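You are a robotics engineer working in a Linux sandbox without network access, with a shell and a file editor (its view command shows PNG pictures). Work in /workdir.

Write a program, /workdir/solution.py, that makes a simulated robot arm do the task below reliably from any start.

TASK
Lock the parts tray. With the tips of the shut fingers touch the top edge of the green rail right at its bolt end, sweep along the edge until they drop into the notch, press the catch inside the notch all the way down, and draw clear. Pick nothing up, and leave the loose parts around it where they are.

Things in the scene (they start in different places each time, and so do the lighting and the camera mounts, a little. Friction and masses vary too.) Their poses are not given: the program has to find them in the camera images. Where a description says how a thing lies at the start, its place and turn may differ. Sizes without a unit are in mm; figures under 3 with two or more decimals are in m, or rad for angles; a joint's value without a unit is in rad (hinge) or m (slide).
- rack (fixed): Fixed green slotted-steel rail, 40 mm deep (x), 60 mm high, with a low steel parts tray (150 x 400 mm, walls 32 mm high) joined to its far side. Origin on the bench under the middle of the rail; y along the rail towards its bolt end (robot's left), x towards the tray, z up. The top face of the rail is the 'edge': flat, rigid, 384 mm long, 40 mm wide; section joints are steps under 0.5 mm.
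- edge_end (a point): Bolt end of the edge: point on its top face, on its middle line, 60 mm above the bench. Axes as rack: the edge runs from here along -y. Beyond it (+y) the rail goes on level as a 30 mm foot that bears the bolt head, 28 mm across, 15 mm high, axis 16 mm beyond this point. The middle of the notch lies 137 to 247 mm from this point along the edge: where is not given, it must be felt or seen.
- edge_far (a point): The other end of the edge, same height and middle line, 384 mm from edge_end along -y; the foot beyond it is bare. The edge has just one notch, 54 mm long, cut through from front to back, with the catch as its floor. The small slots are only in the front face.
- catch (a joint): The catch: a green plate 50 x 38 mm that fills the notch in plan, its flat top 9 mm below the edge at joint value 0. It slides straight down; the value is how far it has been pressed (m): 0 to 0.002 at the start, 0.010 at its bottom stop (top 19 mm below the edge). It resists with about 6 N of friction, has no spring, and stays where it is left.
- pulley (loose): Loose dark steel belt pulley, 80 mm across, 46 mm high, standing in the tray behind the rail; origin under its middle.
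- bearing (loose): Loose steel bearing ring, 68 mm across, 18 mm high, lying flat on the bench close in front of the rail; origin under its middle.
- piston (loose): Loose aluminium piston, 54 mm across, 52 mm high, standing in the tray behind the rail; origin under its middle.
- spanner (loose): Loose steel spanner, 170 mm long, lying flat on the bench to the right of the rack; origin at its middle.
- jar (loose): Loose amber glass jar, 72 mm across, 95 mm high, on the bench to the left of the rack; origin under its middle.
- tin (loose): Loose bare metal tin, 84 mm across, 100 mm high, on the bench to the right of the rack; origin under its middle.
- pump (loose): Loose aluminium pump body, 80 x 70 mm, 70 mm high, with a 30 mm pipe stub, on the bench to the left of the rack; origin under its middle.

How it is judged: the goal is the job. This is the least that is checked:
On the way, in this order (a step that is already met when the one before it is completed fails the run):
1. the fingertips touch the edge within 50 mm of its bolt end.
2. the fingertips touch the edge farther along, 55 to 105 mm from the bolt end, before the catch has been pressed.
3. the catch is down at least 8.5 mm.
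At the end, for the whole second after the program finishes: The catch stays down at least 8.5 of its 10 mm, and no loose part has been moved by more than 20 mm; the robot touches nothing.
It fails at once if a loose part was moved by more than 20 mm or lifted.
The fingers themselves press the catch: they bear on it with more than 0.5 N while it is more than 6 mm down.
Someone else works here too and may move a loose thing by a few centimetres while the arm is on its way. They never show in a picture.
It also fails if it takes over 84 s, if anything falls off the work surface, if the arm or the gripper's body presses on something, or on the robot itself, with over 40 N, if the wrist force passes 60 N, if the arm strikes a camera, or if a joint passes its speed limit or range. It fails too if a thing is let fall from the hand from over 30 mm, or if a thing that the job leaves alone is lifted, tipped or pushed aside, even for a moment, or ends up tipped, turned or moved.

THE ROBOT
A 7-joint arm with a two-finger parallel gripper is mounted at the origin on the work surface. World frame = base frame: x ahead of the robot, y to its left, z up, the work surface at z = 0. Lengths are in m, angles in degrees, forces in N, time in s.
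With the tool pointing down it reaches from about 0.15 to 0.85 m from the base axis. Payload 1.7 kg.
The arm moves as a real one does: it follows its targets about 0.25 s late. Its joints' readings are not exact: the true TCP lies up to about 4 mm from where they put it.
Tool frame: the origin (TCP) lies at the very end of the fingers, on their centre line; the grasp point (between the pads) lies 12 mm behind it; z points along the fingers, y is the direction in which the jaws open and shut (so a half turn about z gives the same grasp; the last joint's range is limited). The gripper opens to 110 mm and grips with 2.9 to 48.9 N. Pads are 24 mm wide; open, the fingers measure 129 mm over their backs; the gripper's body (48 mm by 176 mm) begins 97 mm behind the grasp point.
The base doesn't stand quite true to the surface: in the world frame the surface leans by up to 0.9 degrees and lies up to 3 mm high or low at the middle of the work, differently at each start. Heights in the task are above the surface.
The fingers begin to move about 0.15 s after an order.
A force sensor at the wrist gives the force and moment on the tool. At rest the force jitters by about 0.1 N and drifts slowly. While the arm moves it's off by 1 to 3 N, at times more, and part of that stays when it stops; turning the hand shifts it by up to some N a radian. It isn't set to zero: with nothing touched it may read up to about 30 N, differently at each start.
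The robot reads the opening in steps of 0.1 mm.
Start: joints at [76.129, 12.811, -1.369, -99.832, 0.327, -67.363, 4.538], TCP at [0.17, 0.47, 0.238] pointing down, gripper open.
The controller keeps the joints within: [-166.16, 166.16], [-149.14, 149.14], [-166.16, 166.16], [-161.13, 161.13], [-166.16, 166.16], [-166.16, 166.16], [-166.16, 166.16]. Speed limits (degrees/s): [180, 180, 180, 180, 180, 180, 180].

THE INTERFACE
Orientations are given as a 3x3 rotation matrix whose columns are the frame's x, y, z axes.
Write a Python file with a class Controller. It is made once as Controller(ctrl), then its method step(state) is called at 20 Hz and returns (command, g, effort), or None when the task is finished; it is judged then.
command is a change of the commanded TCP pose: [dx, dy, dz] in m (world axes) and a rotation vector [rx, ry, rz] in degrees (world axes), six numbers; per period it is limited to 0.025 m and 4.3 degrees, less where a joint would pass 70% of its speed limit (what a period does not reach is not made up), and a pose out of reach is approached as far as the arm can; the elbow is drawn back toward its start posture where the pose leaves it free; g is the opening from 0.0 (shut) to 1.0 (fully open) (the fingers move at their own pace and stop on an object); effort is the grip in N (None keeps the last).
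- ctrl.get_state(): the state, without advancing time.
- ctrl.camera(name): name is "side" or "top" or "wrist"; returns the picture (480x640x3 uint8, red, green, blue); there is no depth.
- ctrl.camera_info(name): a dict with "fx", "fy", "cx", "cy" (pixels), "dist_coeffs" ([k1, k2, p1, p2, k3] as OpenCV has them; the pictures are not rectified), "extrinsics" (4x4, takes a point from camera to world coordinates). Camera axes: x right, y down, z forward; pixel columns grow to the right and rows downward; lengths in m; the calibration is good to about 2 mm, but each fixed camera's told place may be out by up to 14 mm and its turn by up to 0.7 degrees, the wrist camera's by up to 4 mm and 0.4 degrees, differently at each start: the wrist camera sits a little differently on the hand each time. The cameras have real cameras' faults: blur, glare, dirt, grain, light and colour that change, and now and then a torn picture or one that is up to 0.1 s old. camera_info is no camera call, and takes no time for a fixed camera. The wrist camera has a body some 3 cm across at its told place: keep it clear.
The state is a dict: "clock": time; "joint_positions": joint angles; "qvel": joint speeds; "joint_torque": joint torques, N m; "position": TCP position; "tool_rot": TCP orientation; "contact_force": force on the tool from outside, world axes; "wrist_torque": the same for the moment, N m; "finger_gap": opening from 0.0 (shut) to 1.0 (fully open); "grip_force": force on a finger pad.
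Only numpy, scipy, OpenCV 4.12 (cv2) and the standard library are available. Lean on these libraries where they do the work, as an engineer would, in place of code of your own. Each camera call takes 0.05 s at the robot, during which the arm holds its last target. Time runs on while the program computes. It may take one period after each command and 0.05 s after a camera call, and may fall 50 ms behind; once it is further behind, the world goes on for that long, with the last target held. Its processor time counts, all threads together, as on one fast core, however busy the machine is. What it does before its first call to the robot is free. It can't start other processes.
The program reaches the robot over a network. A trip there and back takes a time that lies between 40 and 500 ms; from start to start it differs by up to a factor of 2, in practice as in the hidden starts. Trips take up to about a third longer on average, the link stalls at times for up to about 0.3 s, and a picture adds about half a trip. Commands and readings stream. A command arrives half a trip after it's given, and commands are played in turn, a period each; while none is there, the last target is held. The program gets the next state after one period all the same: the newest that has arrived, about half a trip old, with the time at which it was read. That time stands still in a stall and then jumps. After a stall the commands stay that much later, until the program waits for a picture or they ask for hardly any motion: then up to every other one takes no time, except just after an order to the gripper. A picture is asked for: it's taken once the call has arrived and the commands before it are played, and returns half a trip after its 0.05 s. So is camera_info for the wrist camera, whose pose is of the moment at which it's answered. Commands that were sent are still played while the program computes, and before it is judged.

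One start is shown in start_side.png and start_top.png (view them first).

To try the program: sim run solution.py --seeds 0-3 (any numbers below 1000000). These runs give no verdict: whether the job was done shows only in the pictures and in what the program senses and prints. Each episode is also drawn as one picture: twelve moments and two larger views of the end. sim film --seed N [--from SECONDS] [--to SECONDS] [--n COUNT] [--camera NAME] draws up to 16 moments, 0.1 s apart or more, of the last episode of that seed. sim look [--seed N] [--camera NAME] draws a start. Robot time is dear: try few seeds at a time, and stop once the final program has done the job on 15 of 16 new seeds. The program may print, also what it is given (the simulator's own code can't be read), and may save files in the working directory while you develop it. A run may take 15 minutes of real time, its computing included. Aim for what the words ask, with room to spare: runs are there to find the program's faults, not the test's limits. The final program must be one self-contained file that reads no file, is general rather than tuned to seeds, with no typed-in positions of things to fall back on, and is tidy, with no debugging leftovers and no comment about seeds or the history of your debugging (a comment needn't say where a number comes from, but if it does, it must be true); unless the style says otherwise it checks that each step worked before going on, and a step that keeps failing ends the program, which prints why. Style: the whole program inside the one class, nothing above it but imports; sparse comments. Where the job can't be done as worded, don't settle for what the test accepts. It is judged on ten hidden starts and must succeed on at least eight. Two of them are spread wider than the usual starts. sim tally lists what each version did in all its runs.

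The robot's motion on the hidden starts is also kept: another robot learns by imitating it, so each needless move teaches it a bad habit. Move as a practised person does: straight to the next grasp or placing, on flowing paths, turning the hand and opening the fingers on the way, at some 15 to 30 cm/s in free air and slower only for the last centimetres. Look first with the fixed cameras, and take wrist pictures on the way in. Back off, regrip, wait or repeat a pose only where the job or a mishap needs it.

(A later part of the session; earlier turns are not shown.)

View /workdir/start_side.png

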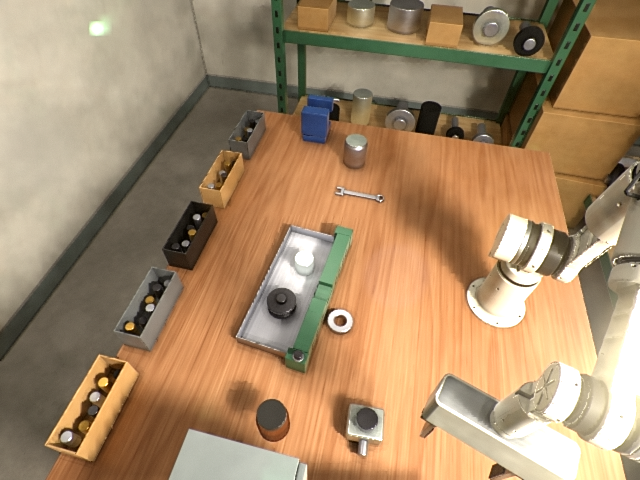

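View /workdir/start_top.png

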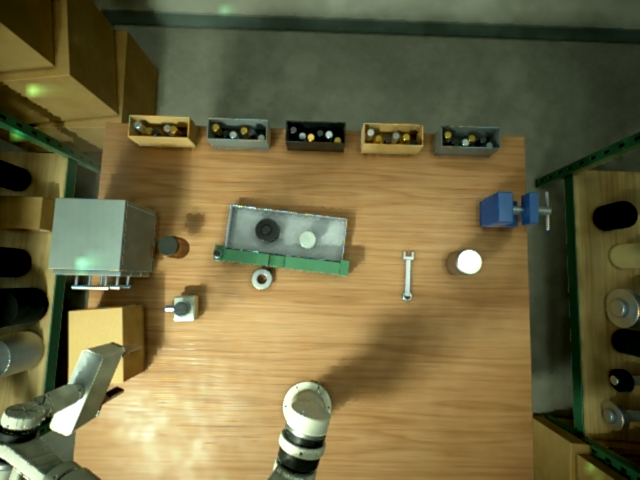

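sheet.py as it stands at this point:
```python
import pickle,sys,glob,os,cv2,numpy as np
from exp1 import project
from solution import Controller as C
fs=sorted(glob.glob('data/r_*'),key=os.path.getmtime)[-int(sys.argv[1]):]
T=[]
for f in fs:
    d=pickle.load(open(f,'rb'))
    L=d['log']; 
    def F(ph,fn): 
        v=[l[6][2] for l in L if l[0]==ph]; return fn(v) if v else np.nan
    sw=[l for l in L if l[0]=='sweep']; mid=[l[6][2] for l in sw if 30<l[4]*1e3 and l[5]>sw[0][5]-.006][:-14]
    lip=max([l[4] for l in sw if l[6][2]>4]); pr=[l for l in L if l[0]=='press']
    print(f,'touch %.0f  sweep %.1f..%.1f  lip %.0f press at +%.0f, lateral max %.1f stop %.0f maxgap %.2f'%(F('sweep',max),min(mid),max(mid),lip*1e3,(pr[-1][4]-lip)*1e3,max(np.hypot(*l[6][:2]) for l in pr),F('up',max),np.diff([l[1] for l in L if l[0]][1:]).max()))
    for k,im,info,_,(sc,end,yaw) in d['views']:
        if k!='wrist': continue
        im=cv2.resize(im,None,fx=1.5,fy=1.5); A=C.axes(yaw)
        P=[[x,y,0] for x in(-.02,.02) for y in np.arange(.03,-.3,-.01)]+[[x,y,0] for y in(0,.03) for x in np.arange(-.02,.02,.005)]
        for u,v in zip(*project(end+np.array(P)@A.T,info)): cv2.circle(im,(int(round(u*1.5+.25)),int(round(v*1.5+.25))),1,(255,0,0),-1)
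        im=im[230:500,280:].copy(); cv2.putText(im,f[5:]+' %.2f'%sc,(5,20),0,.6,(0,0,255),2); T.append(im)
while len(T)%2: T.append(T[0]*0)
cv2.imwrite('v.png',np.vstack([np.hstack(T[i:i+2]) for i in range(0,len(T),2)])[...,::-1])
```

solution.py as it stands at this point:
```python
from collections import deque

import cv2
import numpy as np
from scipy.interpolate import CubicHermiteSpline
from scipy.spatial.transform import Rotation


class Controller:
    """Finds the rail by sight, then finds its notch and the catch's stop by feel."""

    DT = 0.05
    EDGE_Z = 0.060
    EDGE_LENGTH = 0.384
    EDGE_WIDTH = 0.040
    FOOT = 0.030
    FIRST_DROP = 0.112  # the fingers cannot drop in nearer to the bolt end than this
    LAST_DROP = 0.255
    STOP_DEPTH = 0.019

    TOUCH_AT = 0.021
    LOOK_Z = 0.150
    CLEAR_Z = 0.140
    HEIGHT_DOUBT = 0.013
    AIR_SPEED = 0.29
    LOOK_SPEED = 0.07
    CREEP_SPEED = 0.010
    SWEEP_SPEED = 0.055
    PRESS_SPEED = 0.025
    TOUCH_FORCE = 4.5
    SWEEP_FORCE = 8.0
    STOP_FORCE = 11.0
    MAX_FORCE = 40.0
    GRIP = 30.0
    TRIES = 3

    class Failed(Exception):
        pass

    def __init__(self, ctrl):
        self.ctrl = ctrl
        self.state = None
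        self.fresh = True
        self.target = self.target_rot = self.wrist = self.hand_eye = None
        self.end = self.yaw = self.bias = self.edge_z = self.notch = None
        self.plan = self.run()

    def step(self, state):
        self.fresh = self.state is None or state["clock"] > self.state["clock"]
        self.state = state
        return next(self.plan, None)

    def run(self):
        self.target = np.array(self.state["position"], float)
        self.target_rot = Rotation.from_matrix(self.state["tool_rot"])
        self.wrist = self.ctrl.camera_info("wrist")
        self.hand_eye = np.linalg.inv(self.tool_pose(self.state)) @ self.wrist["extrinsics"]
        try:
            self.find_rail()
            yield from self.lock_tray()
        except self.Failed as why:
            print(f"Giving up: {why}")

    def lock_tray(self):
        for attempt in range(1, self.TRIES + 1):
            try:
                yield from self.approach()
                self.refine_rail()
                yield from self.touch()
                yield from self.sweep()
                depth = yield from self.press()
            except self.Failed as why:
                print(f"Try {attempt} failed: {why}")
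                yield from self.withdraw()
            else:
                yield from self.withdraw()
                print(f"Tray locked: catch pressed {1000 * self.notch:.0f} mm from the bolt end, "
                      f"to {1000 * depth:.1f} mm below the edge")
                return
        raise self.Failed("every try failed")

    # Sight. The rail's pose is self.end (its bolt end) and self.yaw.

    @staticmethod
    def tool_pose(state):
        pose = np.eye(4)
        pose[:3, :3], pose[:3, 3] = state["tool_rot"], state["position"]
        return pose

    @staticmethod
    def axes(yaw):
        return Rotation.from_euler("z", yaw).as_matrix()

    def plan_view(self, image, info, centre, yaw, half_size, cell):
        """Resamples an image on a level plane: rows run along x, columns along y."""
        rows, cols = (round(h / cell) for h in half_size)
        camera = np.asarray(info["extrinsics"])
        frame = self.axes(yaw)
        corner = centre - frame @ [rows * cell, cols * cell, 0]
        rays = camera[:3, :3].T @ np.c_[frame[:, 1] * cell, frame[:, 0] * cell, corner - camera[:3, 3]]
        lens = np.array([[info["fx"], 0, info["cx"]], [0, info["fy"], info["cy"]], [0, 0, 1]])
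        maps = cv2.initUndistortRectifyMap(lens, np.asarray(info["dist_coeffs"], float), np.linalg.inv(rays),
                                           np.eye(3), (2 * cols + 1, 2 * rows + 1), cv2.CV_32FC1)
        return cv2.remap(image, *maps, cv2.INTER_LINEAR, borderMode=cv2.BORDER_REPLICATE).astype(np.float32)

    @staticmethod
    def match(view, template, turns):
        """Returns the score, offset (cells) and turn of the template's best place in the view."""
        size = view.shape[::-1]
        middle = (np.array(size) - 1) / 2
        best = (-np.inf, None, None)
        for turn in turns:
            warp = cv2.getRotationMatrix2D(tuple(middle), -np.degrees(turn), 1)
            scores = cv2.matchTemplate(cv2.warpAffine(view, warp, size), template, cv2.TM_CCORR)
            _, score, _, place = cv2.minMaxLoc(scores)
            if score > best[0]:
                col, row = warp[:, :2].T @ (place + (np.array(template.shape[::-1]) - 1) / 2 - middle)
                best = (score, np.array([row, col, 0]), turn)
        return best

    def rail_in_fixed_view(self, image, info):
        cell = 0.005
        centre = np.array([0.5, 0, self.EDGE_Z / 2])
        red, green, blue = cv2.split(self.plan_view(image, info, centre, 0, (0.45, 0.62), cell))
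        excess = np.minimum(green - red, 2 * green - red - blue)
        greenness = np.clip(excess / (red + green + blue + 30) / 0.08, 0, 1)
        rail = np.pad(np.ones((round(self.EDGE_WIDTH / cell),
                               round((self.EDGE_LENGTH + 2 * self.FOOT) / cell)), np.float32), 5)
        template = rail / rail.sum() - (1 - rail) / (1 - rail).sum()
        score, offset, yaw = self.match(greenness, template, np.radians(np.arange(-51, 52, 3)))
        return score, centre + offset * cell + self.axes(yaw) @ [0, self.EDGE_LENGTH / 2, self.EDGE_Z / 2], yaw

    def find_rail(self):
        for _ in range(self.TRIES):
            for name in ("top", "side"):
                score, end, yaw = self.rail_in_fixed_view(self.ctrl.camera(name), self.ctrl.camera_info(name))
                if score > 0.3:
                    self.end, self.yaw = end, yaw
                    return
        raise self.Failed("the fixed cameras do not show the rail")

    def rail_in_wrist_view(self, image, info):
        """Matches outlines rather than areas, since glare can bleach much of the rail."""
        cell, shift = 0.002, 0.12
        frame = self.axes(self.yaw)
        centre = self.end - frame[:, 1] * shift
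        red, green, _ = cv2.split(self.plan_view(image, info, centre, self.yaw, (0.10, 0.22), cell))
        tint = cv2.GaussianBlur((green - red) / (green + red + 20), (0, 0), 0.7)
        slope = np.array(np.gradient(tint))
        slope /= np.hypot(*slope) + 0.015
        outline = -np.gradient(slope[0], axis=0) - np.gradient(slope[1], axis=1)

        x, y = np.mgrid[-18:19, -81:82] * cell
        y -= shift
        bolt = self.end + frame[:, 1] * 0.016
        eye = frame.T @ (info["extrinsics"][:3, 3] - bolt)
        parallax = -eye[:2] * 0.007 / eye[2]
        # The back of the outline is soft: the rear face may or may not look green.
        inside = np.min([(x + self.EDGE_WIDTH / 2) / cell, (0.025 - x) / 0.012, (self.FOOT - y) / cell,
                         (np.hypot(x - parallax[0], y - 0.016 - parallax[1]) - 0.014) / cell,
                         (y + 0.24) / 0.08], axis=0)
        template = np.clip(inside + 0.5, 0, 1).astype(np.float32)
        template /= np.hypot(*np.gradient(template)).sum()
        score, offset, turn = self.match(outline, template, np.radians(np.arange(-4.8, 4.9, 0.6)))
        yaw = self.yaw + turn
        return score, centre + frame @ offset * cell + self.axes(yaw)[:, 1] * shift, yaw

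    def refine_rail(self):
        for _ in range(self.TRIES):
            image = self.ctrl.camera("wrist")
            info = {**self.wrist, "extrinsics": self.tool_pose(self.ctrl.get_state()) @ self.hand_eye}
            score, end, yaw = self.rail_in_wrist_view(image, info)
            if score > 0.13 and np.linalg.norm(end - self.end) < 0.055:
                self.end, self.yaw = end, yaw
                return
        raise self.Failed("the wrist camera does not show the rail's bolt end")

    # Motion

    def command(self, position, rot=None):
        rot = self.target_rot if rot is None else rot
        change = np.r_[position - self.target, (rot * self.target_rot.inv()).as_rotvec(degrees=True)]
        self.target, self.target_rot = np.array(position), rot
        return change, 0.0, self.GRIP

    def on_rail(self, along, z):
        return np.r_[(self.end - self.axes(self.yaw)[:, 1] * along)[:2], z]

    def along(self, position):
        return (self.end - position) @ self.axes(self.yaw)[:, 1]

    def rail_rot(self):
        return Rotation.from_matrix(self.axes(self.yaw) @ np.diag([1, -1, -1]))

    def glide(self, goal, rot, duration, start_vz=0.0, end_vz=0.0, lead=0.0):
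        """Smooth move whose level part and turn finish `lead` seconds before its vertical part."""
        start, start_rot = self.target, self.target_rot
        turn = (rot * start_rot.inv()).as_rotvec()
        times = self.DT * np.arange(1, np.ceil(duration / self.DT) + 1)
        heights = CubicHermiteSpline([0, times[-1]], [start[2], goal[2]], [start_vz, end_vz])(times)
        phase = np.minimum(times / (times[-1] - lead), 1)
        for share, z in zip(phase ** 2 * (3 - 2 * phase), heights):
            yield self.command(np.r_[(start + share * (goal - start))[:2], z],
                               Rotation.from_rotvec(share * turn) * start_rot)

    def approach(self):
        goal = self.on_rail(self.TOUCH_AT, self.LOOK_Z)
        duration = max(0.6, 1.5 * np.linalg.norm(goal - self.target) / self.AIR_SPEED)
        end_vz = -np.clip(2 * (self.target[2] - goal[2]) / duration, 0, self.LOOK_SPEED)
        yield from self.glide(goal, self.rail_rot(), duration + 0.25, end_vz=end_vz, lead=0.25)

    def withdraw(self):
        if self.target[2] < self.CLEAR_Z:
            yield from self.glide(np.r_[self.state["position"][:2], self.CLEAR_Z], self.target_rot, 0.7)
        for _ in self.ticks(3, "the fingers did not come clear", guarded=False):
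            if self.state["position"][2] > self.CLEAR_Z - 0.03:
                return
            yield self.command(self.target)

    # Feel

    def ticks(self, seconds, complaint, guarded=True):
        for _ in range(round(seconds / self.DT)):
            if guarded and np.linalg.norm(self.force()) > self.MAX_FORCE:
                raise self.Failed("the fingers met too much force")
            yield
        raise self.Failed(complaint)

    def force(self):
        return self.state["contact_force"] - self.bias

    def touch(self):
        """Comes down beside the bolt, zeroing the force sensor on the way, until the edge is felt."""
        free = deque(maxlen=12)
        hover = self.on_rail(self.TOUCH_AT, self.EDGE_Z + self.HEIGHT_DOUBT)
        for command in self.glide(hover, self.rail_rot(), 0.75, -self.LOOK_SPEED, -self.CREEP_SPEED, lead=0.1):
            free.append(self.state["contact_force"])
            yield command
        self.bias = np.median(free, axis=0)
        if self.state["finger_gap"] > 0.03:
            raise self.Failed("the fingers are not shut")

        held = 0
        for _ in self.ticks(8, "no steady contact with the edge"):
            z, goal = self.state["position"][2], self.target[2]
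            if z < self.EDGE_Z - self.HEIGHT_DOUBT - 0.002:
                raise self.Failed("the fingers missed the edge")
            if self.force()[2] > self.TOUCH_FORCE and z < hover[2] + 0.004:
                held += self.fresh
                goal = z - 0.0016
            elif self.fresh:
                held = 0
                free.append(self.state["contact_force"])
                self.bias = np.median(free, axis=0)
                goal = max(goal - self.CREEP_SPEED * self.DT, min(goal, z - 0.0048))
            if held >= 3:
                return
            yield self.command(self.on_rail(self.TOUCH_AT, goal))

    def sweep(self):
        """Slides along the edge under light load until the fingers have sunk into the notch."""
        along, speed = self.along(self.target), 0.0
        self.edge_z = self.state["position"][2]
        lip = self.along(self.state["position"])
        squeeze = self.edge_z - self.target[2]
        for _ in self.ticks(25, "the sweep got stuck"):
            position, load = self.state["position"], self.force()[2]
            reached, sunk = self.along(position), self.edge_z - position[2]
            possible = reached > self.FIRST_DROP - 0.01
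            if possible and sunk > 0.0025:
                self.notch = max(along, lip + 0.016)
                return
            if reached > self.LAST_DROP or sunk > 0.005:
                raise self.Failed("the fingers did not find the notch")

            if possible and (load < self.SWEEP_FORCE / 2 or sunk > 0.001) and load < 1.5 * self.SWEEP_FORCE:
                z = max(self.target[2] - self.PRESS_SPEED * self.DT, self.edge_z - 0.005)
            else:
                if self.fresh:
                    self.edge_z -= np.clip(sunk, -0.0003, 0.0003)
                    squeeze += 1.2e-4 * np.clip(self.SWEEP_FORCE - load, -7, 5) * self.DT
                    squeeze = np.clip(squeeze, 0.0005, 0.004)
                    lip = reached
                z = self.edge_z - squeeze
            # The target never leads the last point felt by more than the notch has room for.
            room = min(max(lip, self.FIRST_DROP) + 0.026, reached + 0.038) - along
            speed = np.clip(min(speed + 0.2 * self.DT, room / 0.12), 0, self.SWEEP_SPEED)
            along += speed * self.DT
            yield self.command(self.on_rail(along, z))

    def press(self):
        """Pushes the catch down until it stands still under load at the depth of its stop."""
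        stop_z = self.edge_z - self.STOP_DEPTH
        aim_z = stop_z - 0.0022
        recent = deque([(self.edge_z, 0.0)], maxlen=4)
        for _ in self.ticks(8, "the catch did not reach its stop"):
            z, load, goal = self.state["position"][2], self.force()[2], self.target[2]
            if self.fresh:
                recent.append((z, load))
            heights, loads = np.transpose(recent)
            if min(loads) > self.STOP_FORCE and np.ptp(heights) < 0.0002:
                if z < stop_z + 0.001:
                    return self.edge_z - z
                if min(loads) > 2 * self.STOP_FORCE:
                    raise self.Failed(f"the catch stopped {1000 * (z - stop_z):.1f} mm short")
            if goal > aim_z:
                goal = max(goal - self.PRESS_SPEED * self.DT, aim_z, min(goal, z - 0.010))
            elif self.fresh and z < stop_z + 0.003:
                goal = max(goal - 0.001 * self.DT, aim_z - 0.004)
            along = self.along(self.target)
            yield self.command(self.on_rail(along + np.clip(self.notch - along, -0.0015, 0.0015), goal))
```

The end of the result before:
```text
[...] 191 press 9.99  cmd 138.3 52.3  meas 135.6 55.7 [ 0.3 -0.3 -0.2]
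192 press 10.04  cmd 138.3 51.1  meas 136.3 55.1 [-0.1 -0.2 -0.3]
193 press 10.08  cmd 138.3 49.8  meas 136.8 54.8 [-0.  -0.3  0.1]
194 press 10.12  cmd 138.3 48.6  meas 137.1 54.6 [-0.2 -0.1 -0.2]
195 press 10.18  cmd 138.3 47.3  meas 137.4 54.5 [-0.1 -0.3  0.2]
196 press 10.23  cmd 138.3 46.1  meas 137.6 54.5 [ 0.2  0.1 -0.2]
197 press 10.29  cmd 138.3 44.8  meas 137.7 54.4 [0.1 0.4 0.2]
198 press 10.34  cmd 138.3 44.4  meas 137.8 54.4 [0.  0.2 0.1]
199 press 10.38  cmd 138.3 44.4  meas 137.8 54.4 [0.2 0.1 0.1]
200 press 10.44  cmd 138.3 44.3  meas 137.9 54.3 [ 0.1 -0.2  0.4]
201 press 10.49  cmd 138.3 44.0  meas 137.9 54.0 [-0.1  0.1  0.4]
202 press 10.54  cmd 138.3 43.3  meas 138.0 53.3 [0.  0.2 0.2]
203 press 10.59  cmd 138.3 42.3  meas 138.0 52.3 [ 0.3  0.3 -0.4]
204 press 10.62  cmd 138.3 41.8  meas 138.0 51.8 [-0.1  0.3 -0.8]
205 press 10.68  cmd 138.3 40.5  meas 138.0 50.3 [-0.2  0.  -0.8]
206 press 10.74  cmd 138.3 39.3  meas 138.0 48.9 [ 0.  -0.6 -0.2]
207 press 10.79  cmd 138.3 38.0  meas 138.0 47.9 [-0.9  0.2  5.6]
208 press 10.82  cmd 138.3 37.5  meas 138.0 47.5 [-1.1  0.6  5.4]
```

```bash
cd /workdir; python3 - <<'E'
s=open('solution.py').read()
def rep(a,b):
    global s
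    assert s.count(a)==1,a
    s=s.replace(a,b)
rep("    HEIGHT_DOUBT = 0.013\n","    HOVER_Z = 0.069\n    MISSED_Z = 0.046\n")
rep("self.EDGE_Z + self.HEIGHT_DOUBT)","self.HOVER_Z)")
rep("self.EDGE_Z - self.HEIGHT_DOUBT - 0.002","self.MISSED_Z")
rep("z < hover[2] + 0.004","z < self.HOVER_Z + 0.004")
rep("CREEP_SPEED = 0.010","CREEP_SPEED = 0.007")
rep("z - 0.0048","z - 0.0035")
rep("goal = z - 0.0016","goal = z - self.SQUEEZE")
rep("    TOUCH_FORCE","    SQUEEZE = 0.0012  # first guess at how far below the edge to aim for the sweep force\n    TOUCH_FORCE")
rep("stop_z - 0.0022","stop_z - 0.002")
a=s.index("        along, speed = self.along(self.target), 0.0"); b=s.index("    def press")
s=s[:a]+'''        along, speed, squeeze = self.along(self.target), 0.0, self.SQUEEZE
        self.edge_z = self.state["position"][2]
        lip = self.along(self.state["position"])
        for _ in self.ticks(20, "the sweep got stuck"):
            position, force = self.state["position"], self.force()
            reached, sunk = self.along(position), self.edge_z - position[2]
            load, drag = force[2], force @ self.axes(self.yaw)[:, 1]
            possible = reached > self.FIRST_DROP - 0.005
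            if possible and sunk > 0.002:
                self.notch = max(along, lip + 0.018)
                return
            if reached > self.LAST_DROP or sunk > 0.005 or drag > 12 + 1.5 * abs(load):
                raise self.Failed("the fingers did not find the notch")

            unloaded = np.hypot(load, drag) < self.SWEEP_FORCE / 2
            if possible and (unloaded or (sunk > 0.0008 and load < self.SWEEP_FORCE)):
                z = max(self.target[2] - self.PRESS_SPEED * self.DT, self.edge_z - 0.004)
            else:
                error = self.SWEEP_FORCE - load
                if self.fresh:
                    self.edge_z -= np.clip(sunk, -0.0003, 0.00012)
                    squeeze = np.clip(squeeze + 1e-4 * np.clip(error, -4, 6) * self.DT, 0.0002, 0.0035)
                    lip = reached
                z = self.edge_z - squeeze - 4e-5 * error
            # The target never leads the last point felt by more than the notch has room for.
            room = min(max(lip, self.FIRST_DROP) + 0.026, reached + 0.038) - along
            speed += (0.2 if load < 2.5 * self.SWEEP_FORCE else -0.2) * self.DT
            speed = np.clip(min(speed, room / 0.12), 0, self.SWEEP_SPEED)
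            along += speed * self.DT
            yield self.command(self.on_rail(along, z))

'''+s[b:]
open('solution.py','w').write(s)
E
sed -i "s/for k,im,info,_,(sc,end,yaw) in d\['views'\]:/print('   ',' '.join('%.0f'%l[6][2] for l in sw))\n    for k,im,info,_,(sc,end,yaw) in d['views']:/" sheet.py
cat solution.py devtail.py > dev.py; for s in 103 101 7 2; do sim run dev.py --seeds $s | grep -v -e printed -e drawn -e '^1 run'; done; python3 sheet.py 4
```

```text
seed 103: ran (16.77 s)
  peaks (forces smoothed over 0.04 s; joint_speed as a share of its limit): {'wrist_N': 28.78, 'joint_speed': 0.16}
    fixed 0.84 [450.  78.  60.] 12.0
    wrist 0.53 [447.  53.  60.] 12.0
    edge 58.3 depth 18.7 load 15.5 notch 238
    Tray locked: catch pressed 238 mm from the bolt end, to 18.7 mm below the edge
    /workdir/data/r_41789.pkl
seed 101: ran (15.0 s)
  peaks (forces smoothed over 0.04 s; joint_speed as a share of its limit): {'wrist_N': 25.18, 'joint_speed': 0.16}
    fixed 0.81 [469.  65.  60.] 3.0
    wrist 0.51 [468.  67.  60.] 2.4
    edge 58.4 depth 18.6 load 17.1 notch 149
    Tray locked: catch pressed 149 mm from the bolt end, to 18.6 mm below the edge
    /workdir/data/r_40158.pkl
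seed 7: ran (12.27 s)
  peaks (forces smoothed over 0.04 s; joint_speed as a share of its limit): {'wrist_N': 19.94, 'joint_speed': 0.15}
    fixed 0.81 [648. 151.  60.] -9.0
    wrist 0.44 [640. 152.  60.] -9.0
    edge 64.1 depth 19.1 load 15.7 notch 157
    Tray locked: catch pressed 157 mm from the bolt end, to 19.1 mm below the edge
    /workdir/data/r_39163.pkl
seed 2: ran (13.02 s, 0.06 s of it while the program computed)
  peaks (forces smoothed over 0.04 s; joint_speed as a share of its limit): {'wrist_N': 25.91, 'joint_speed': 0.15}
    fixed 0.80 [544. 156.  60.] -15.0
    wrist 0.43 [527. 154.  60.] -15.0
    edge 60.9 depth 19.1 load 18.3 notch 169
    Tray locked: catch pressed 169 mm from the bolt end, to 19.1 mm below the edge
    /workdir/data/r_41803.pkl
data/r_41789.pkl touch 27  sweep 3.1..10.9  lip 212 press at +26, lateral max 4.2 stop 20 maxgap 0.26
    21 23 24 26 27 27 22 18 14 12 10 8 7 6 6 7 8 10 13 16 19 19 8 8 6 7 6 5 4 3 4 6 7 7 8 8 10 11 10 9 8 9 9 9 8 7 8 7 8 7 8 9 9 7 3 9 9 8 8 8 9 9 10 11 11 9 10 9 10 10 9 9 9 9 9 9 9 9 9 9 10 9 9 10 9 9 9 9 9 8 8 8 9 9 8 9 9 8 8 8 8 9 9 7 4 1 -0 -1 -0 -1 0 -0 -1 -0 -0 0
data/r_40158.pkl touch 25  sweep 4.0..12.2  lip 119 press at +29, lateral max 4.1 stop 23 maxgap 0.30
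    17 20 22 23 25 22 18 15 14 12 12 10 10 10 11 12 12 10 9 10 9 8 9 8 8 8 8 9 9 9 9 11 11 12 12 12 12 12 12 9 7 6 5 5 5 5 6 6 6 7 6 7 8 8 7 7 7 6 5 4 6 4 -0 -0 -0 0 0 -0 -1 -1 -1 -0 -1 -1
data/r_39163.pkl touch 11  sweep 5.1..6.8  lip 129 press at +27, lateral max 4.5 stop 19 maxgap 0.08
    8 10 11 10 9 8 8 7 6 6 5 5 5 7 6 5 5 6 6 5 6 6 6 6 6 6 6 6 6 6 5 6 6 7 6 6 6 6 7 6 7 7 7 6 6 6 9 5 5 6 6 4 0 1
data/r_41803.pkl touch 15  sweep 3.1..8.1  lip 144 press at +25, lateral max 4.6 stop 25 maxgap 0.21
    9 11 13 15 15 13 11 10 9 8 6 4 3 3 5 5 6 6 6 6 6 6 6 6 6 6 5 6 6 6 6 7 6 6 6 6 6 7 7 7 7 8 7 7 7 6 3 6 6 6 6 5 8 9 8 8 9 9 8 9 7 -0 -1 -1
```

```bash
cd /workdir; cat solution.py; sim run solution.py --seeds 200-207 | grep -v -e printed -e drawn
```

```text
from collections import deque

import cv2
import numpy as np
from scipy.interpolate import CubicHermiteSpline
from scipy.spatial.transform import Rotation


class Controller:
    """Finds the rail by sight, then finds its notch and the catch's stop by feel."""

    DT = 0.05
    EDGE_Z = 0.060
    EDGE_LENGTH = 0.384
    EDGE_WIDTH = 0.040
    FOOT = 0.030
    FIRST_DROP = 0.112  # the fingers cannot drop in nearer to the bolt end than this
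    LAST_DROP = 0.255
    STOP_DEPTH = 0.019

    TOUCH_AT = 0.021
    LOOK_Z = 0.150
    CLEAR_Z = 0.140
    HOVER_Z = 0.069
    MISSED_Z = 0.046
    AIR_SPEED = 0.29
    LOOK_SPEED = 0.07
    CREEP_SPEED = 0.007
    SWEEP_SPEED = 0.055
    PRESS_SPEED = 0.025
    SQUEEZE = 0.0012  # first guess at how far below the edge to aim for the sweep force
    TOUCH_FORCE = 4.5
    SWEEP_FORCE = 8.0
    STOP_FORCE = 11.0
    MAX_FORCE = 40.0
    GRIP = 30.0
    TRIES = 3

    class Failed(Exception):
        pass

    def __init__(self, ctrl):
        self.ctrl = ctrl
        self.state = None
        self.fresh = True
        self.target = self.target_rot = self.wrist = self.hand_eye = None
        self.end = self.yaw = self.bias = self.edge_z = self.notch = None
        self.plan = self.run()

    def step(self, state):
        self.fresh = self.state is None or state["clock"] > self.state["clock"]
        self.state = state
        return next(self.plan, None)

    def run(self):
        self.target = np.array(self.state["position"], float)
        self.target_rot = Rotation.from_matrix(self.state["tool_rot"])
        self.wrist = self.ctrl.camera_info("wrist")
        self.hand_eye = np.linalg.inv(self.tool_pose(self.state)) @ self.wrist["extrinsics"]
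        try:
            self.find_rail()
            yield from self.lock_tray()
        except self.Failed as why:
            print(f"Giving up: {why}")

    def lock_tray(self):
        for attempt in range(1, self.TRIES + 1):
            try:
                yield from self.approach()
                self.refine_rail()
                yield from self.touch()
                yield from self.sweep()
                depth = yield from self.press()
            except self.Failed as why:
                print(f"Try {attempt} failed: {why}")
                yield from self.withdraw()
            else:
                yield from self.withdraw()
                print(f"Tray locked: catch pressed {1000 * self.notch:.0f} mm from the bolt end, "
                      f"to {1000 * depth:.1f} mm below the edge")
                return
        raise self.Failed("every try failed")

    # Sight. The rail's pose is self.end (its bolt end) and self.yaw.

    @staticmethod
    def tool_pose(state):
        pose = np.eye(4)
        pose[:3, :3], pose[:3, 3] = state["tool_rot"], state["position"]
        return pose

    @staticmethod
    def axes(yaw):
        return Rotation.from_euler("z", yaw).as_matrix()

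    def plan_view(self, image, info, centre, yaw, half_size, cell):
        """Resamples an image on a level plane: rows run along x, columns along y."""
        rows, cols = (round(h / cell) for h in half_size)
        camera = np.asarray(info["extrinsics"])
        frame = self.axes(yaw)
        corner = centre - frame @ [rows * cell, cols * cell, 0]
        rays = camera[:3, :3].T @ np.c_[frame[:, 1] * cell, frame[:, 0] * cell, corner - camera[:3, 3]]
        lens = np.array([[info["fx"], 0, info["cx"]], [0, info["fy"], info["cy"]], [0, 0, 1]])
        maps = cv2.initUndistortRectifyMap(lens, np.asarray(info["dist_coeffs"], float), np.linalg.inv(rays),
                                           np.eye(3), (2 * cols + 1, 2 * rows + 1), cv2.CV_32FC1)
        return cv2.remap(image, *maps, cv2.INTER_LINEAR, borderMode=cv2.BORDER_REPLICATE).astype(np.float32)

    @staticmethod
    def match(view, template, turns):
        """Returns the score, offset (cells) and turn of the template's best place in the view."""
        size = view.shape[::-1]
        middle = (np.array(size) - 1) / 2
        best = (-np.inf, None, None)
        for turn in turns:
            warp = cv2.getRotationMatrix2D(tuple(middle), -np.degrees(turn), 1)
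            scores = cv2.matchTemplate(cv2.warpAffine(view, warp, size), template, cv2.TM_CCORR)
            _, score, _, place = cv2.minMaxLoc(scores)
            if score > best[0]:
                col, row = warp[:, :2].T @ (place + (np.array(template.shape[::-1]) - 1) / 2 - middle)
                best = (score, np.array([row, col, 0]), turn)
        return best

    def rail_in_fixed_view(self, image, info):
        cell = 0.005
        centre = np.array([0.5, 0, self.EDGE_Z / 2])
        red, green, blue = cv2.split(self.plan_view(image, info, centre, 0, (0.45, 0.62), cell))
        excess = np.minimum(green - red, 2 * green - red - blue)
        greenness = np.clip(excess / (red + green + blue + 30) / 0.08, 0, 1)
        rail = np.pad(np.ones((round(self.EDGE_WIDTH / cell),
                               round((self.EDGE_LENGTH + 2 * self.FOOT) / cell)), np.float32), 5)
        template = rail / rail.sum() - (1 - rail) / (1 - rail).sum()
        score, offset, yaw = self.match(greenness, template, np.radians(np.arange(-51, 52, 3)))
        return score, centre + offset * cell + self.axes(yaw) @ [0, self.EDGE_LENGTH / 2, self.EDGE_Z / 2], yaw

    def find_rail(self):
        for _ in range(self.TRIES):
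            for name in ("top", "side"):
                score, end, yaw = self.rail_in_fixed_view(self.ctrl.camera(name), self.ctrl.camera_info(name))
                if score > 0.3:
                    self.end, self.yaw = end, yaw
                    return
        raise self.Failed("the fixed cameras do not show the rail")

    def rail_in_wrist_view(self, image, info):
        """Matches outlines rather than areas, since glare can bleach much of the rail."""
        cell, shift = 0.002, 0.12
        frame = self.axes(self.yaw)
        centre = self.end - frame[:, 1] * shift
        red, green, _ = cv2.split(self.plan_view(image, info, centre, self.yaw, (0.10, 0.22), cell))
        tint = cv2.GaussianBlur((green - red) / (green + red + 20), (0, 0), 0.7)
        slope = np.array(np.gradient(tint))
        slope /= np.hypot(*slope) + 0.015
        outline = -np.gradient(slope[0], axis=0) - np.gradient(slope[1], axis=1)

        x, y = np.mgrid[-18:19, -81:82] * cell
        y -= shift
        bolt = self.end + frame[:, 1] * 0.016
        eye = frame.T @ (info["extrinsics"][:3, 3] - bolt)
        parallax = -eye[:2] * 0.007 / eye[2]
        # The back of the outline is soft: the rear face may or may not look green.
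        inside = np.min([(x + self.EDGE_WIDTH / 2) / cell, (0.025 - x) / 0.012, (self.FOOT - y) / cell,
                         (np.hypot(x - parallax[0], y - 0.016 - parallax[1]) - 0.014) / cell,
                         (y + 0.24) / 0.08], axis=0)
        template = np.clip(inside + 0.5, 0, 1).astype(np.float32)
        template /= np.hypot(*np.gradient(template)).sum()
        score, offset, turn = self.match(outline, template, np.radians(np.arange(-4.8, 4.9, 0.6)))
        yaw = self.yaw + turn
        return score, centre + frame @ offset * cell + self.axes(yaw)[:, 1] * shift, yaw

    def refine_rail(self):
        for _ in range(self.TRIES):
            image = self.ctrl.camera("wrist")
            info = {**self.wrist, "extrinsics": self.tool_pose(self.ctrl.get_state()) @ self.hand_eye}
            score, end, yaw = self.rail_in_wrist_view(image, info)
            if score > 0.13 and np.linalg.norm(end - self.end) < 0.055:
                self.end, self.yaw = end, yaw
                return
        raise self.Failed("the wrist camera does not show the rail's bolt end")

    # Motion

    def command(self, position, rot=None):
        rot = self.target_rot if rot is None else rot
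        change = np.r_[position - self.target, (rot * self.target_rot.inv()).as_rotvec(degrees=True)]
        self.target, self.target_rot = np.array(position), rot
        return change, 0.0, self.GRIP

    def on_rail(self, along, z):
        return np.r_[(self.end - self.axes(self.yaw)[:, 1] * along)[:2], z]

    def along(self, position):
        return (self.end - position) @ self.axes(self.yaw)[:, 1]

    def rail_rot(self):
        return Rotation.from_matrix(self.axes(self.yaw) @ np.diag([1, -1, -1]))

    def glide(self, goal, rot, duration, start_vz=0.0, end_vz=0.0, lead=0.0):
        """Smooth move whose level part and turn finish `lead` seconds before its vertical part."""
        start, start_rot = self.target, self.target_rot
        turn = (rot * start_rot.inv()).as_rotvec()
        times = self.DT * np.arange(1, np.ceil(duration / self.DT) + 1)
        heights = CubicHermiteSpline([0, times[-1]], [start[2], goal[2]], [start_vz, end_vz])(times)
        phase = np.minimum(times / (times[-1] - lead), 1)
        for share, z in zip(phase ** 2 * (3 - 2 * phase), heights):
            yield self.command(np.r_[(start + share * (goal - start))[:2], z],
                               Rotation.from_rotvec(share * turn) * start_rot)

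    def approach(self):
        goal = self.on_rail(self.TOUCH_AT, self.LOOK_Z)
        duration = max(0.6, 1.5 * np.linalg.norm(goal - self.target) / self.AIR_SPEED)
        end_vz = -np.clip(2 * (self.target[2] - goal[2]) / duration, 0, self.LOOK_SPEED)
        yield from self.glide(goal, self.rail_rot(), duration + 0.25, end_vz=end_vz, lead=0.25)

    def withdraw(self):
        if self.target[2] < self.CLEAR_Z:
            yield from self.glide(np.r_[self.state["position"][:2], self.CLEAR_Z], self.target_rot, 0.7)
        for _ in self.ticks(3, "the fingers did not come clear", guarded=False):
            if self.state["position"][2] > self.CLEAR_Z - 0.03:
                return
            yield self.command(self.target)

    # Feel

    def ticks(self, seconds, complaint, guarded=True):
        for _ in range(round(seconds / self.DT)):
            if guarded and np.linalg.norm(self.force()) > self.MAX_FORCE:
                raise self.Failed("the fingers met too much force")
            yield
        raise self.Failed(complaint)

    def force(self):
        return self.state["contact_force"] - self.bias

    def touch(self):
        """Comes down beside the bolt, zeroing the force sensor on the way, until the edge is felt."""
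        free = deque(maxlen=12)
        hover = self.on_rail(self.TOUCH_AT, self.HOVER_Z)
        for command in self.glide(hover, self.rail_rot(), 0.75, -self.LOOK_SPEED, -self.CREEP_SPEED, lead=0.1):
            free.append(self.state["contact_force"])
            yield command
        self.bias = np.median(free, axis=0)
        if self.state["finger_gap"] > 0.03:
            raise self.Failed("the fingers are not shut")

        held = 0
        for _ in self.ticks(8, "no steady contact with the edge"):
            z, goal = self.state["position"][2], self.target[2]
            if z < self.MISSED_Z:
                raise self.Failed("the fingers missed the edge")
            if self.force()[2] > self.TOUCH_FORCE and z < self.HOVER_Z + 0.004:
                held += self.fresh
                goal = z - self.SQUEEZE
            elif self.fresh:
                held = 0
                free.append(self.state["contact_force"])
                self.bias = np.median(free, axis=0)
                goal = max(goal - self.CREEP_SPEED * self.DT, min(goal, z - 0.0035))
            if held >= 3:
                return
            yield self.command(self.on_rail(self.TOUCH_AT, goal))

    def sweep(self):
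        """Slides along the edge under light load until the fingers have sunk into the notch."""
        along, speed, squeeze = self.along(self.target), 0.0, self.SQUEEZE
        self.edge_z = self.state["position"][2]
        lip = self.along(self.state["position"])
        for _ in self.ticks(20, "the sweep got stuck"):
            position, force = self.state["position"], self.force()
            reached, sunk = self.along(position), self.edge_z - position[2]
            load, drag = force[2], force @ self.axes(self.yaw)[:, 1]
            possible = reached > self.FIRST_DROP - 0.005
            if possible and sunk > 0.002:
                self.notch = max(along, lip + 0.018)
                return
            if reached > self.LAST_DROP or sunk > 0.005 or drag > 12 + 1.5 * abs(load):
                raise self.Failed("the fingers did not find the notch")

            unloaded = np.hypot(load, drag) < self.SWEEP_FORCE / 2
            if possible and (unloaded or (sunk > 0.0008 and load < self.SWEEP_FORCE)):
                z = max(self.target[2] - self.PRESS_SPEED * self.DT, self.edge_z - 0.004)
            else:
                error = self.SWEEP_FORCE - load
                if self.fresh:
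                    self.edge_z -= np.clip(sunk, -0.0003, 0.00012)
                    squeeze = np.clip(squeeze + 1e-4 * np.clip(error, -4, 6) * self.DT, 0.0002, 0.0035)
                    lip = reached
                z = self.edge_z - squeeze - 4e-5 * error
            # The target never leads the last point felt by more than the notch has room for.
            room = min(max(lip, self.FIRST_DROP) + 0.026, reached + 0.038) - along
            speed += (0.2 if load < 2.5 * self.SWEEP_FORCE else -0.2) * self.DT
            speed = np.clip(min(speed, room / 0.12), 0, self.SWEEP_SPEED)
            along += speed * self.DT
            yield self.command(self.on_rail(along, z))

    def press(self):
        """Pushes the catch down until it stands still under load at the depth of its stop."""
        stop_z = self.edge_z - self.STOP_DEPTH
        aim_z = stop_z - 0.002
        recent = deque([(self.edge_z, 0.0)], maxlen=4)
        for _ in self.ticks(8, "the catch did not reach its stop"):
            z, load, goal = self.state["position"][2], self.force()[2], self.target[2]
            if self.fresh:
                recent.append((z, load))
            heights, loads = np.transpose(recent)
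            if min(loads) > self.STOP_FORCE and np.ptp(heights) < 0.0002:
                if z < stop_z + 0.001:
                    return self.edge_z - z
                if min(loads) > 2 * self.STOP_FORCE:
                    raise self.Failed(f"the catch stopped {1000 * (z - stop_z):.1f} mm short")
            if goal > aim_z:
                goal = max(goal - self.PRESS_SPEED * self.DT, aim_z, min(goal, z - 0.010))
            elif self.fresh and z < stop_z + 0.003:
                goal = max(goal - 0.001 * self.DT, aim_z - 0.004)
            along = self.along(self.target)
            yield self.command(self.on_rail(along + np.clip(self.notch - along, -0.0015, 0.0015), goal))
seed 200: ran (12.97 s)
  peaks (forces smoothed over 0.04 s; joint_speed as a share of its limit): {'wrist_N': 18.62, 'joint_speed': 0.16}
    Tray locked: catch pressed 190 mm from the bolt end, to 18.8 mm below the edge
seed 201: ran (14.83 s)
  peaks (forces smoothed over 0.04 s; joint_speed as a share of its limit): {'wrist_N': 15.45, 'joint_speed': 0.15}
    Tray locked: catch pressed 195 mm from the bolt end, to 19.0 mm below the edge
seed 202: ran (13.53 s, 0.06 s of it while the program computed)
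  peaks (forces smoothed over 0.04 s; joint_speed as a share of its limit): {'wrist_N': 19.63, 'joint_speed': 0.15}
    Tray locked: catch pressed 203 mm from the bolt end, to 18.9 mm below the edge
seed 203: ran (13.6 s, 0.05 s of it while the program computed)
  peaks (forces smoothed over 0.04 s; joint_speed as a share of its limit): {'wrist_N': 15.5, 'joint_speed': 0.15}
    Tray locked: catch pressed 154 mm from the bolt end, to 18.6 mm below the edge
seed 204: ran (12.83 s)
  peaks (forces smoothed over 0.04 s; joint_speed as a share of its limit): {'wrist_N': 16.9, 'joint_speed': 0.13}
    Tray locked: catch pressed 229 mm from the bolt end, to 19.0 mm below the edge
seed 205: ran (15.09 s)
  peaks (forces smoothed over 0.04 s; joint_speed as a share of its limit): {'wrist_N': 19.25, 'joint_speed': 0.17}
    Tray locked: catch pressed 238 mm from the bolt end, to 18.9 mm below the edge
seed 206: ran (14.95 s, 0.05 s of it while the program computed)
  peaks (forces smoothed over 0.04 s; joint_speed as a share of its limit): {'wrist_N': 15.55, 'joint_speed': 0.15}
    Tray locked: catch pressed 239 mm from the bolt end, to 18.7 mm below the edge
seed 207: ran (12.85 s, 0.05 s of it while the program computed)
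  peaks (forces smoothed over 0.04 s; joint_speed as a share of its limit): {'wrist_N': 24.98, 'joint_speed': 0.14}
    Tray locked: catch pressed 200 mm from the bolt end, to 18.8 mm below the edge
8 run
```

```bash
cd /workdir; sim run solution.py --seeds 208-215 | grep -v -e printed -e drawn; sim tally | tail -4; python3 - <<'E'
import cv2,glob,numpy as np
T=[]
for s in range(200,216):
    im=cv2.imread(glob.glob(f'pics/film_*_{s}.png')[-1])[675+80:675+310,60:560].copy(); cv2.putText(im,str(s),(5,20),0,.7,(0,255,255),2); T.append(im)
cv2.imwrite('v.png',np.vstack([np.hstack(T[i:i+4]) for i in range(0,16,4)]))
E
```

View /workdir/v.png

```text
seed 208: ran (11.59 s)
  peaks (forces smoothed over 0.04 s; joint_speed as a share of its limit): {'wrist_N': 20.91, 'joint_speed': 0.13}
    Tray locked: catch pressed 164 mm from the bolt end, to 19.0 mm below the edge
seed 209: ran (13.2 s)
  peaks (forces smoothed over 0.04 s; joint_speed as a share of its limit): {'wrist_N': 24.96, 'joint_speed': 0.14}
    Tray locked: catch pressed 171 mm from the bolt end, to 18.6 mm below the edge
seed 210: ran (13.27 s)
  peaks (forces smoothed over 0.04 s; joint_speed as a share of its limit): {'wrist_N': 26.48, 'joint_speed': 0.16}
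    Tray locked: catch pressed 186 mm from the bolt end, to 18.6 mm below the edge
seed 211: ran (12.44 s)
  peaks (forces smoothed over 0.04 s; joint_speed as a share of its limit): {'wrist_N': 21.13, 'joint_speed': 0.14}
    Tray locked: catch pressed 141 mm from the bolt end, to 19.2 mm below the edge
seed 212: ran (13.82 s, 0.06 s of it while the program computed)
  peaks (forces smoothed over 0.04 s; joint_speed as a share of its limit): {'wrist_N': 18.41, 'joint_speed': 0.16}
    Tray locked: catch pressed 238 mm from the bolt end, to 18.6 mm below the edge
seed 213: ran (11.83 s)
  peaks (forces smoothed over 0.04 s; joint_speed as a share of its limit): {'wrist_N': 30.32, 'joint_speed': 0.15}
    Tray locked: catch pressed 159 mm from the bolt end, to 18.9 mm below the edge
seed 214: ran (12.57 s)
  peaks (forces smoothed over 0.04 s; joint_speed as a share of its limit): {'wrist_N': 20.47, 'joint_speed': 0.15}
    Tray locked: catch pressed 159 mm from the bolt end, to 19.0 mm below the edge
seed 215: ran (14.57 s)
  peaks (forces smoothed over 0.04 s; joint_speed as a share of its limit): {'wrist_N': 17.74, 'joint_speed': 0.16}
    Tray locked: catch pressed 244 mm from the bolt end, to 18.6 mm below the edge
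8 run
version 7, solution.py: 8 runs, on seeds 100-107; peak wrist force 42 N, highest fall 0 mm, largest shift of a thing to be left alone 0 mm
version 8, dev.py: 2 runs, on seeds 101,103; peak wrist force 42 N, highest fall 0 mm, largest shift of a thing to be left alone 0 mm
version 9, dev.py: 4 runs, on seeds 2,7,101,103; peak wrist force 29 N, highest fall 0 mm, largest shift of a thing to be left alone 0 mm
version 10, solution.py as it stands: 16 runs, on seeds 200-215; peak wrist force 30 N, highest fall 0 mm, largest shift of a thing to be left alone 0 mm
```

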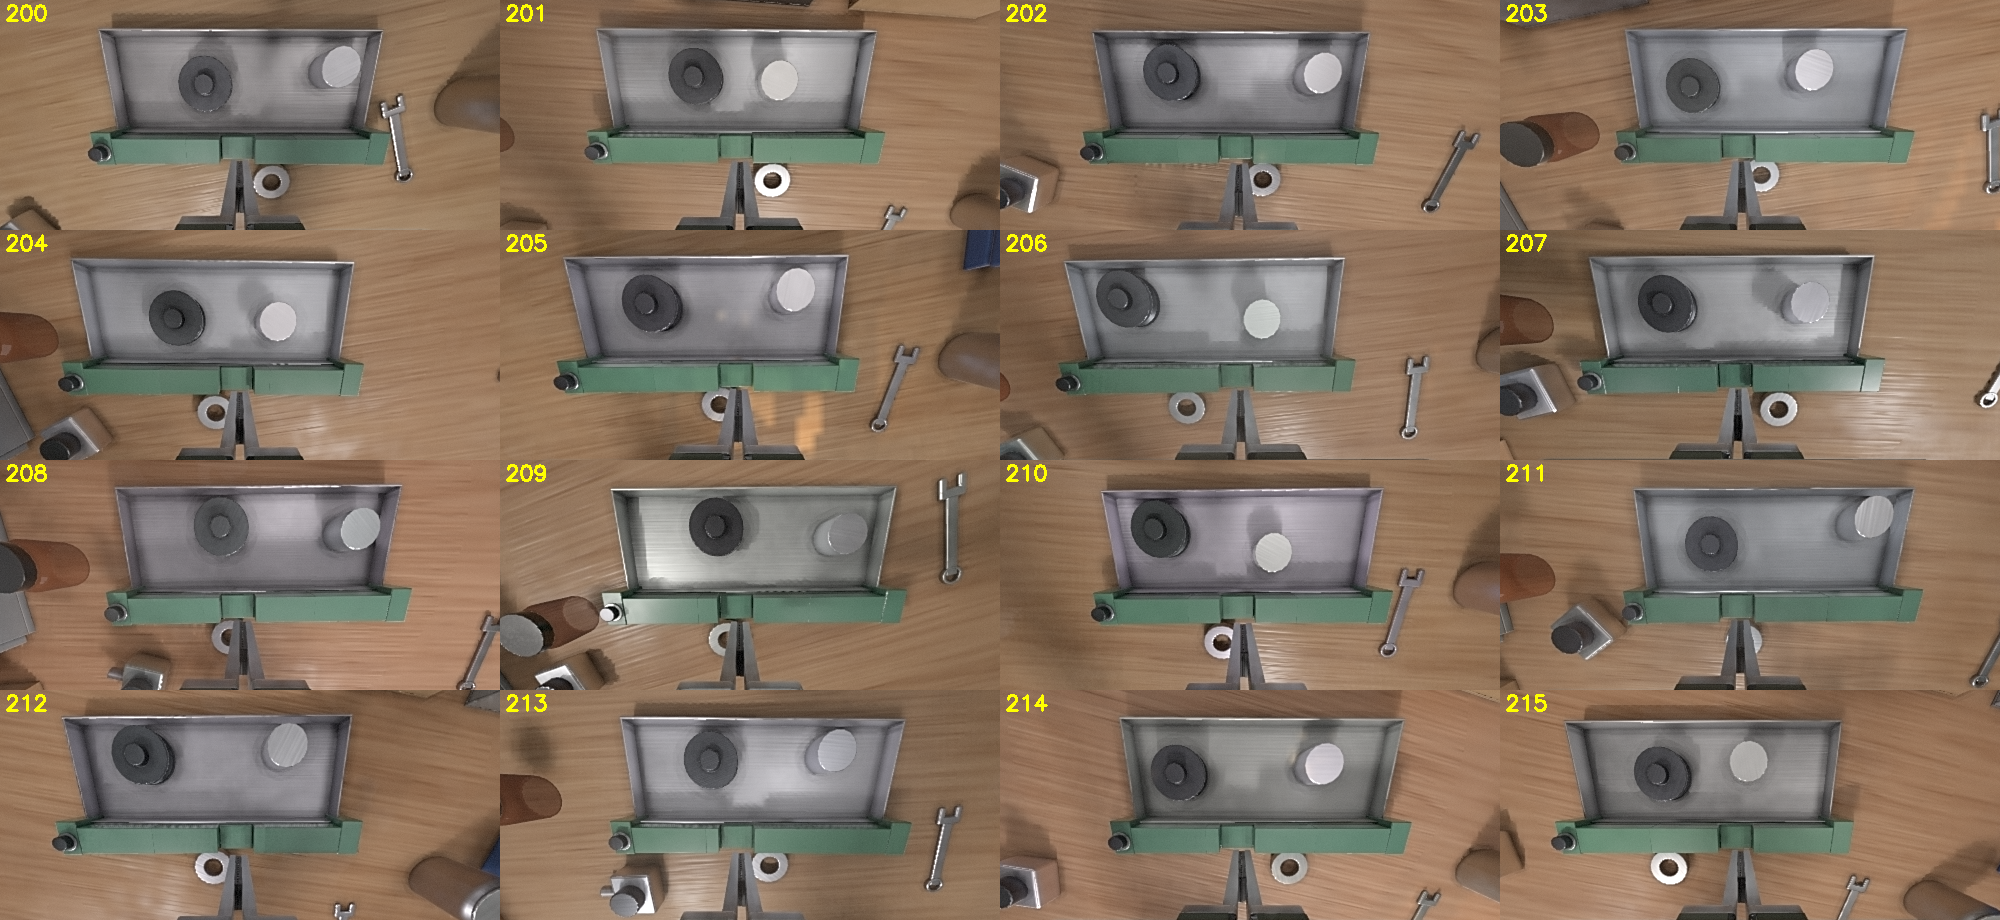

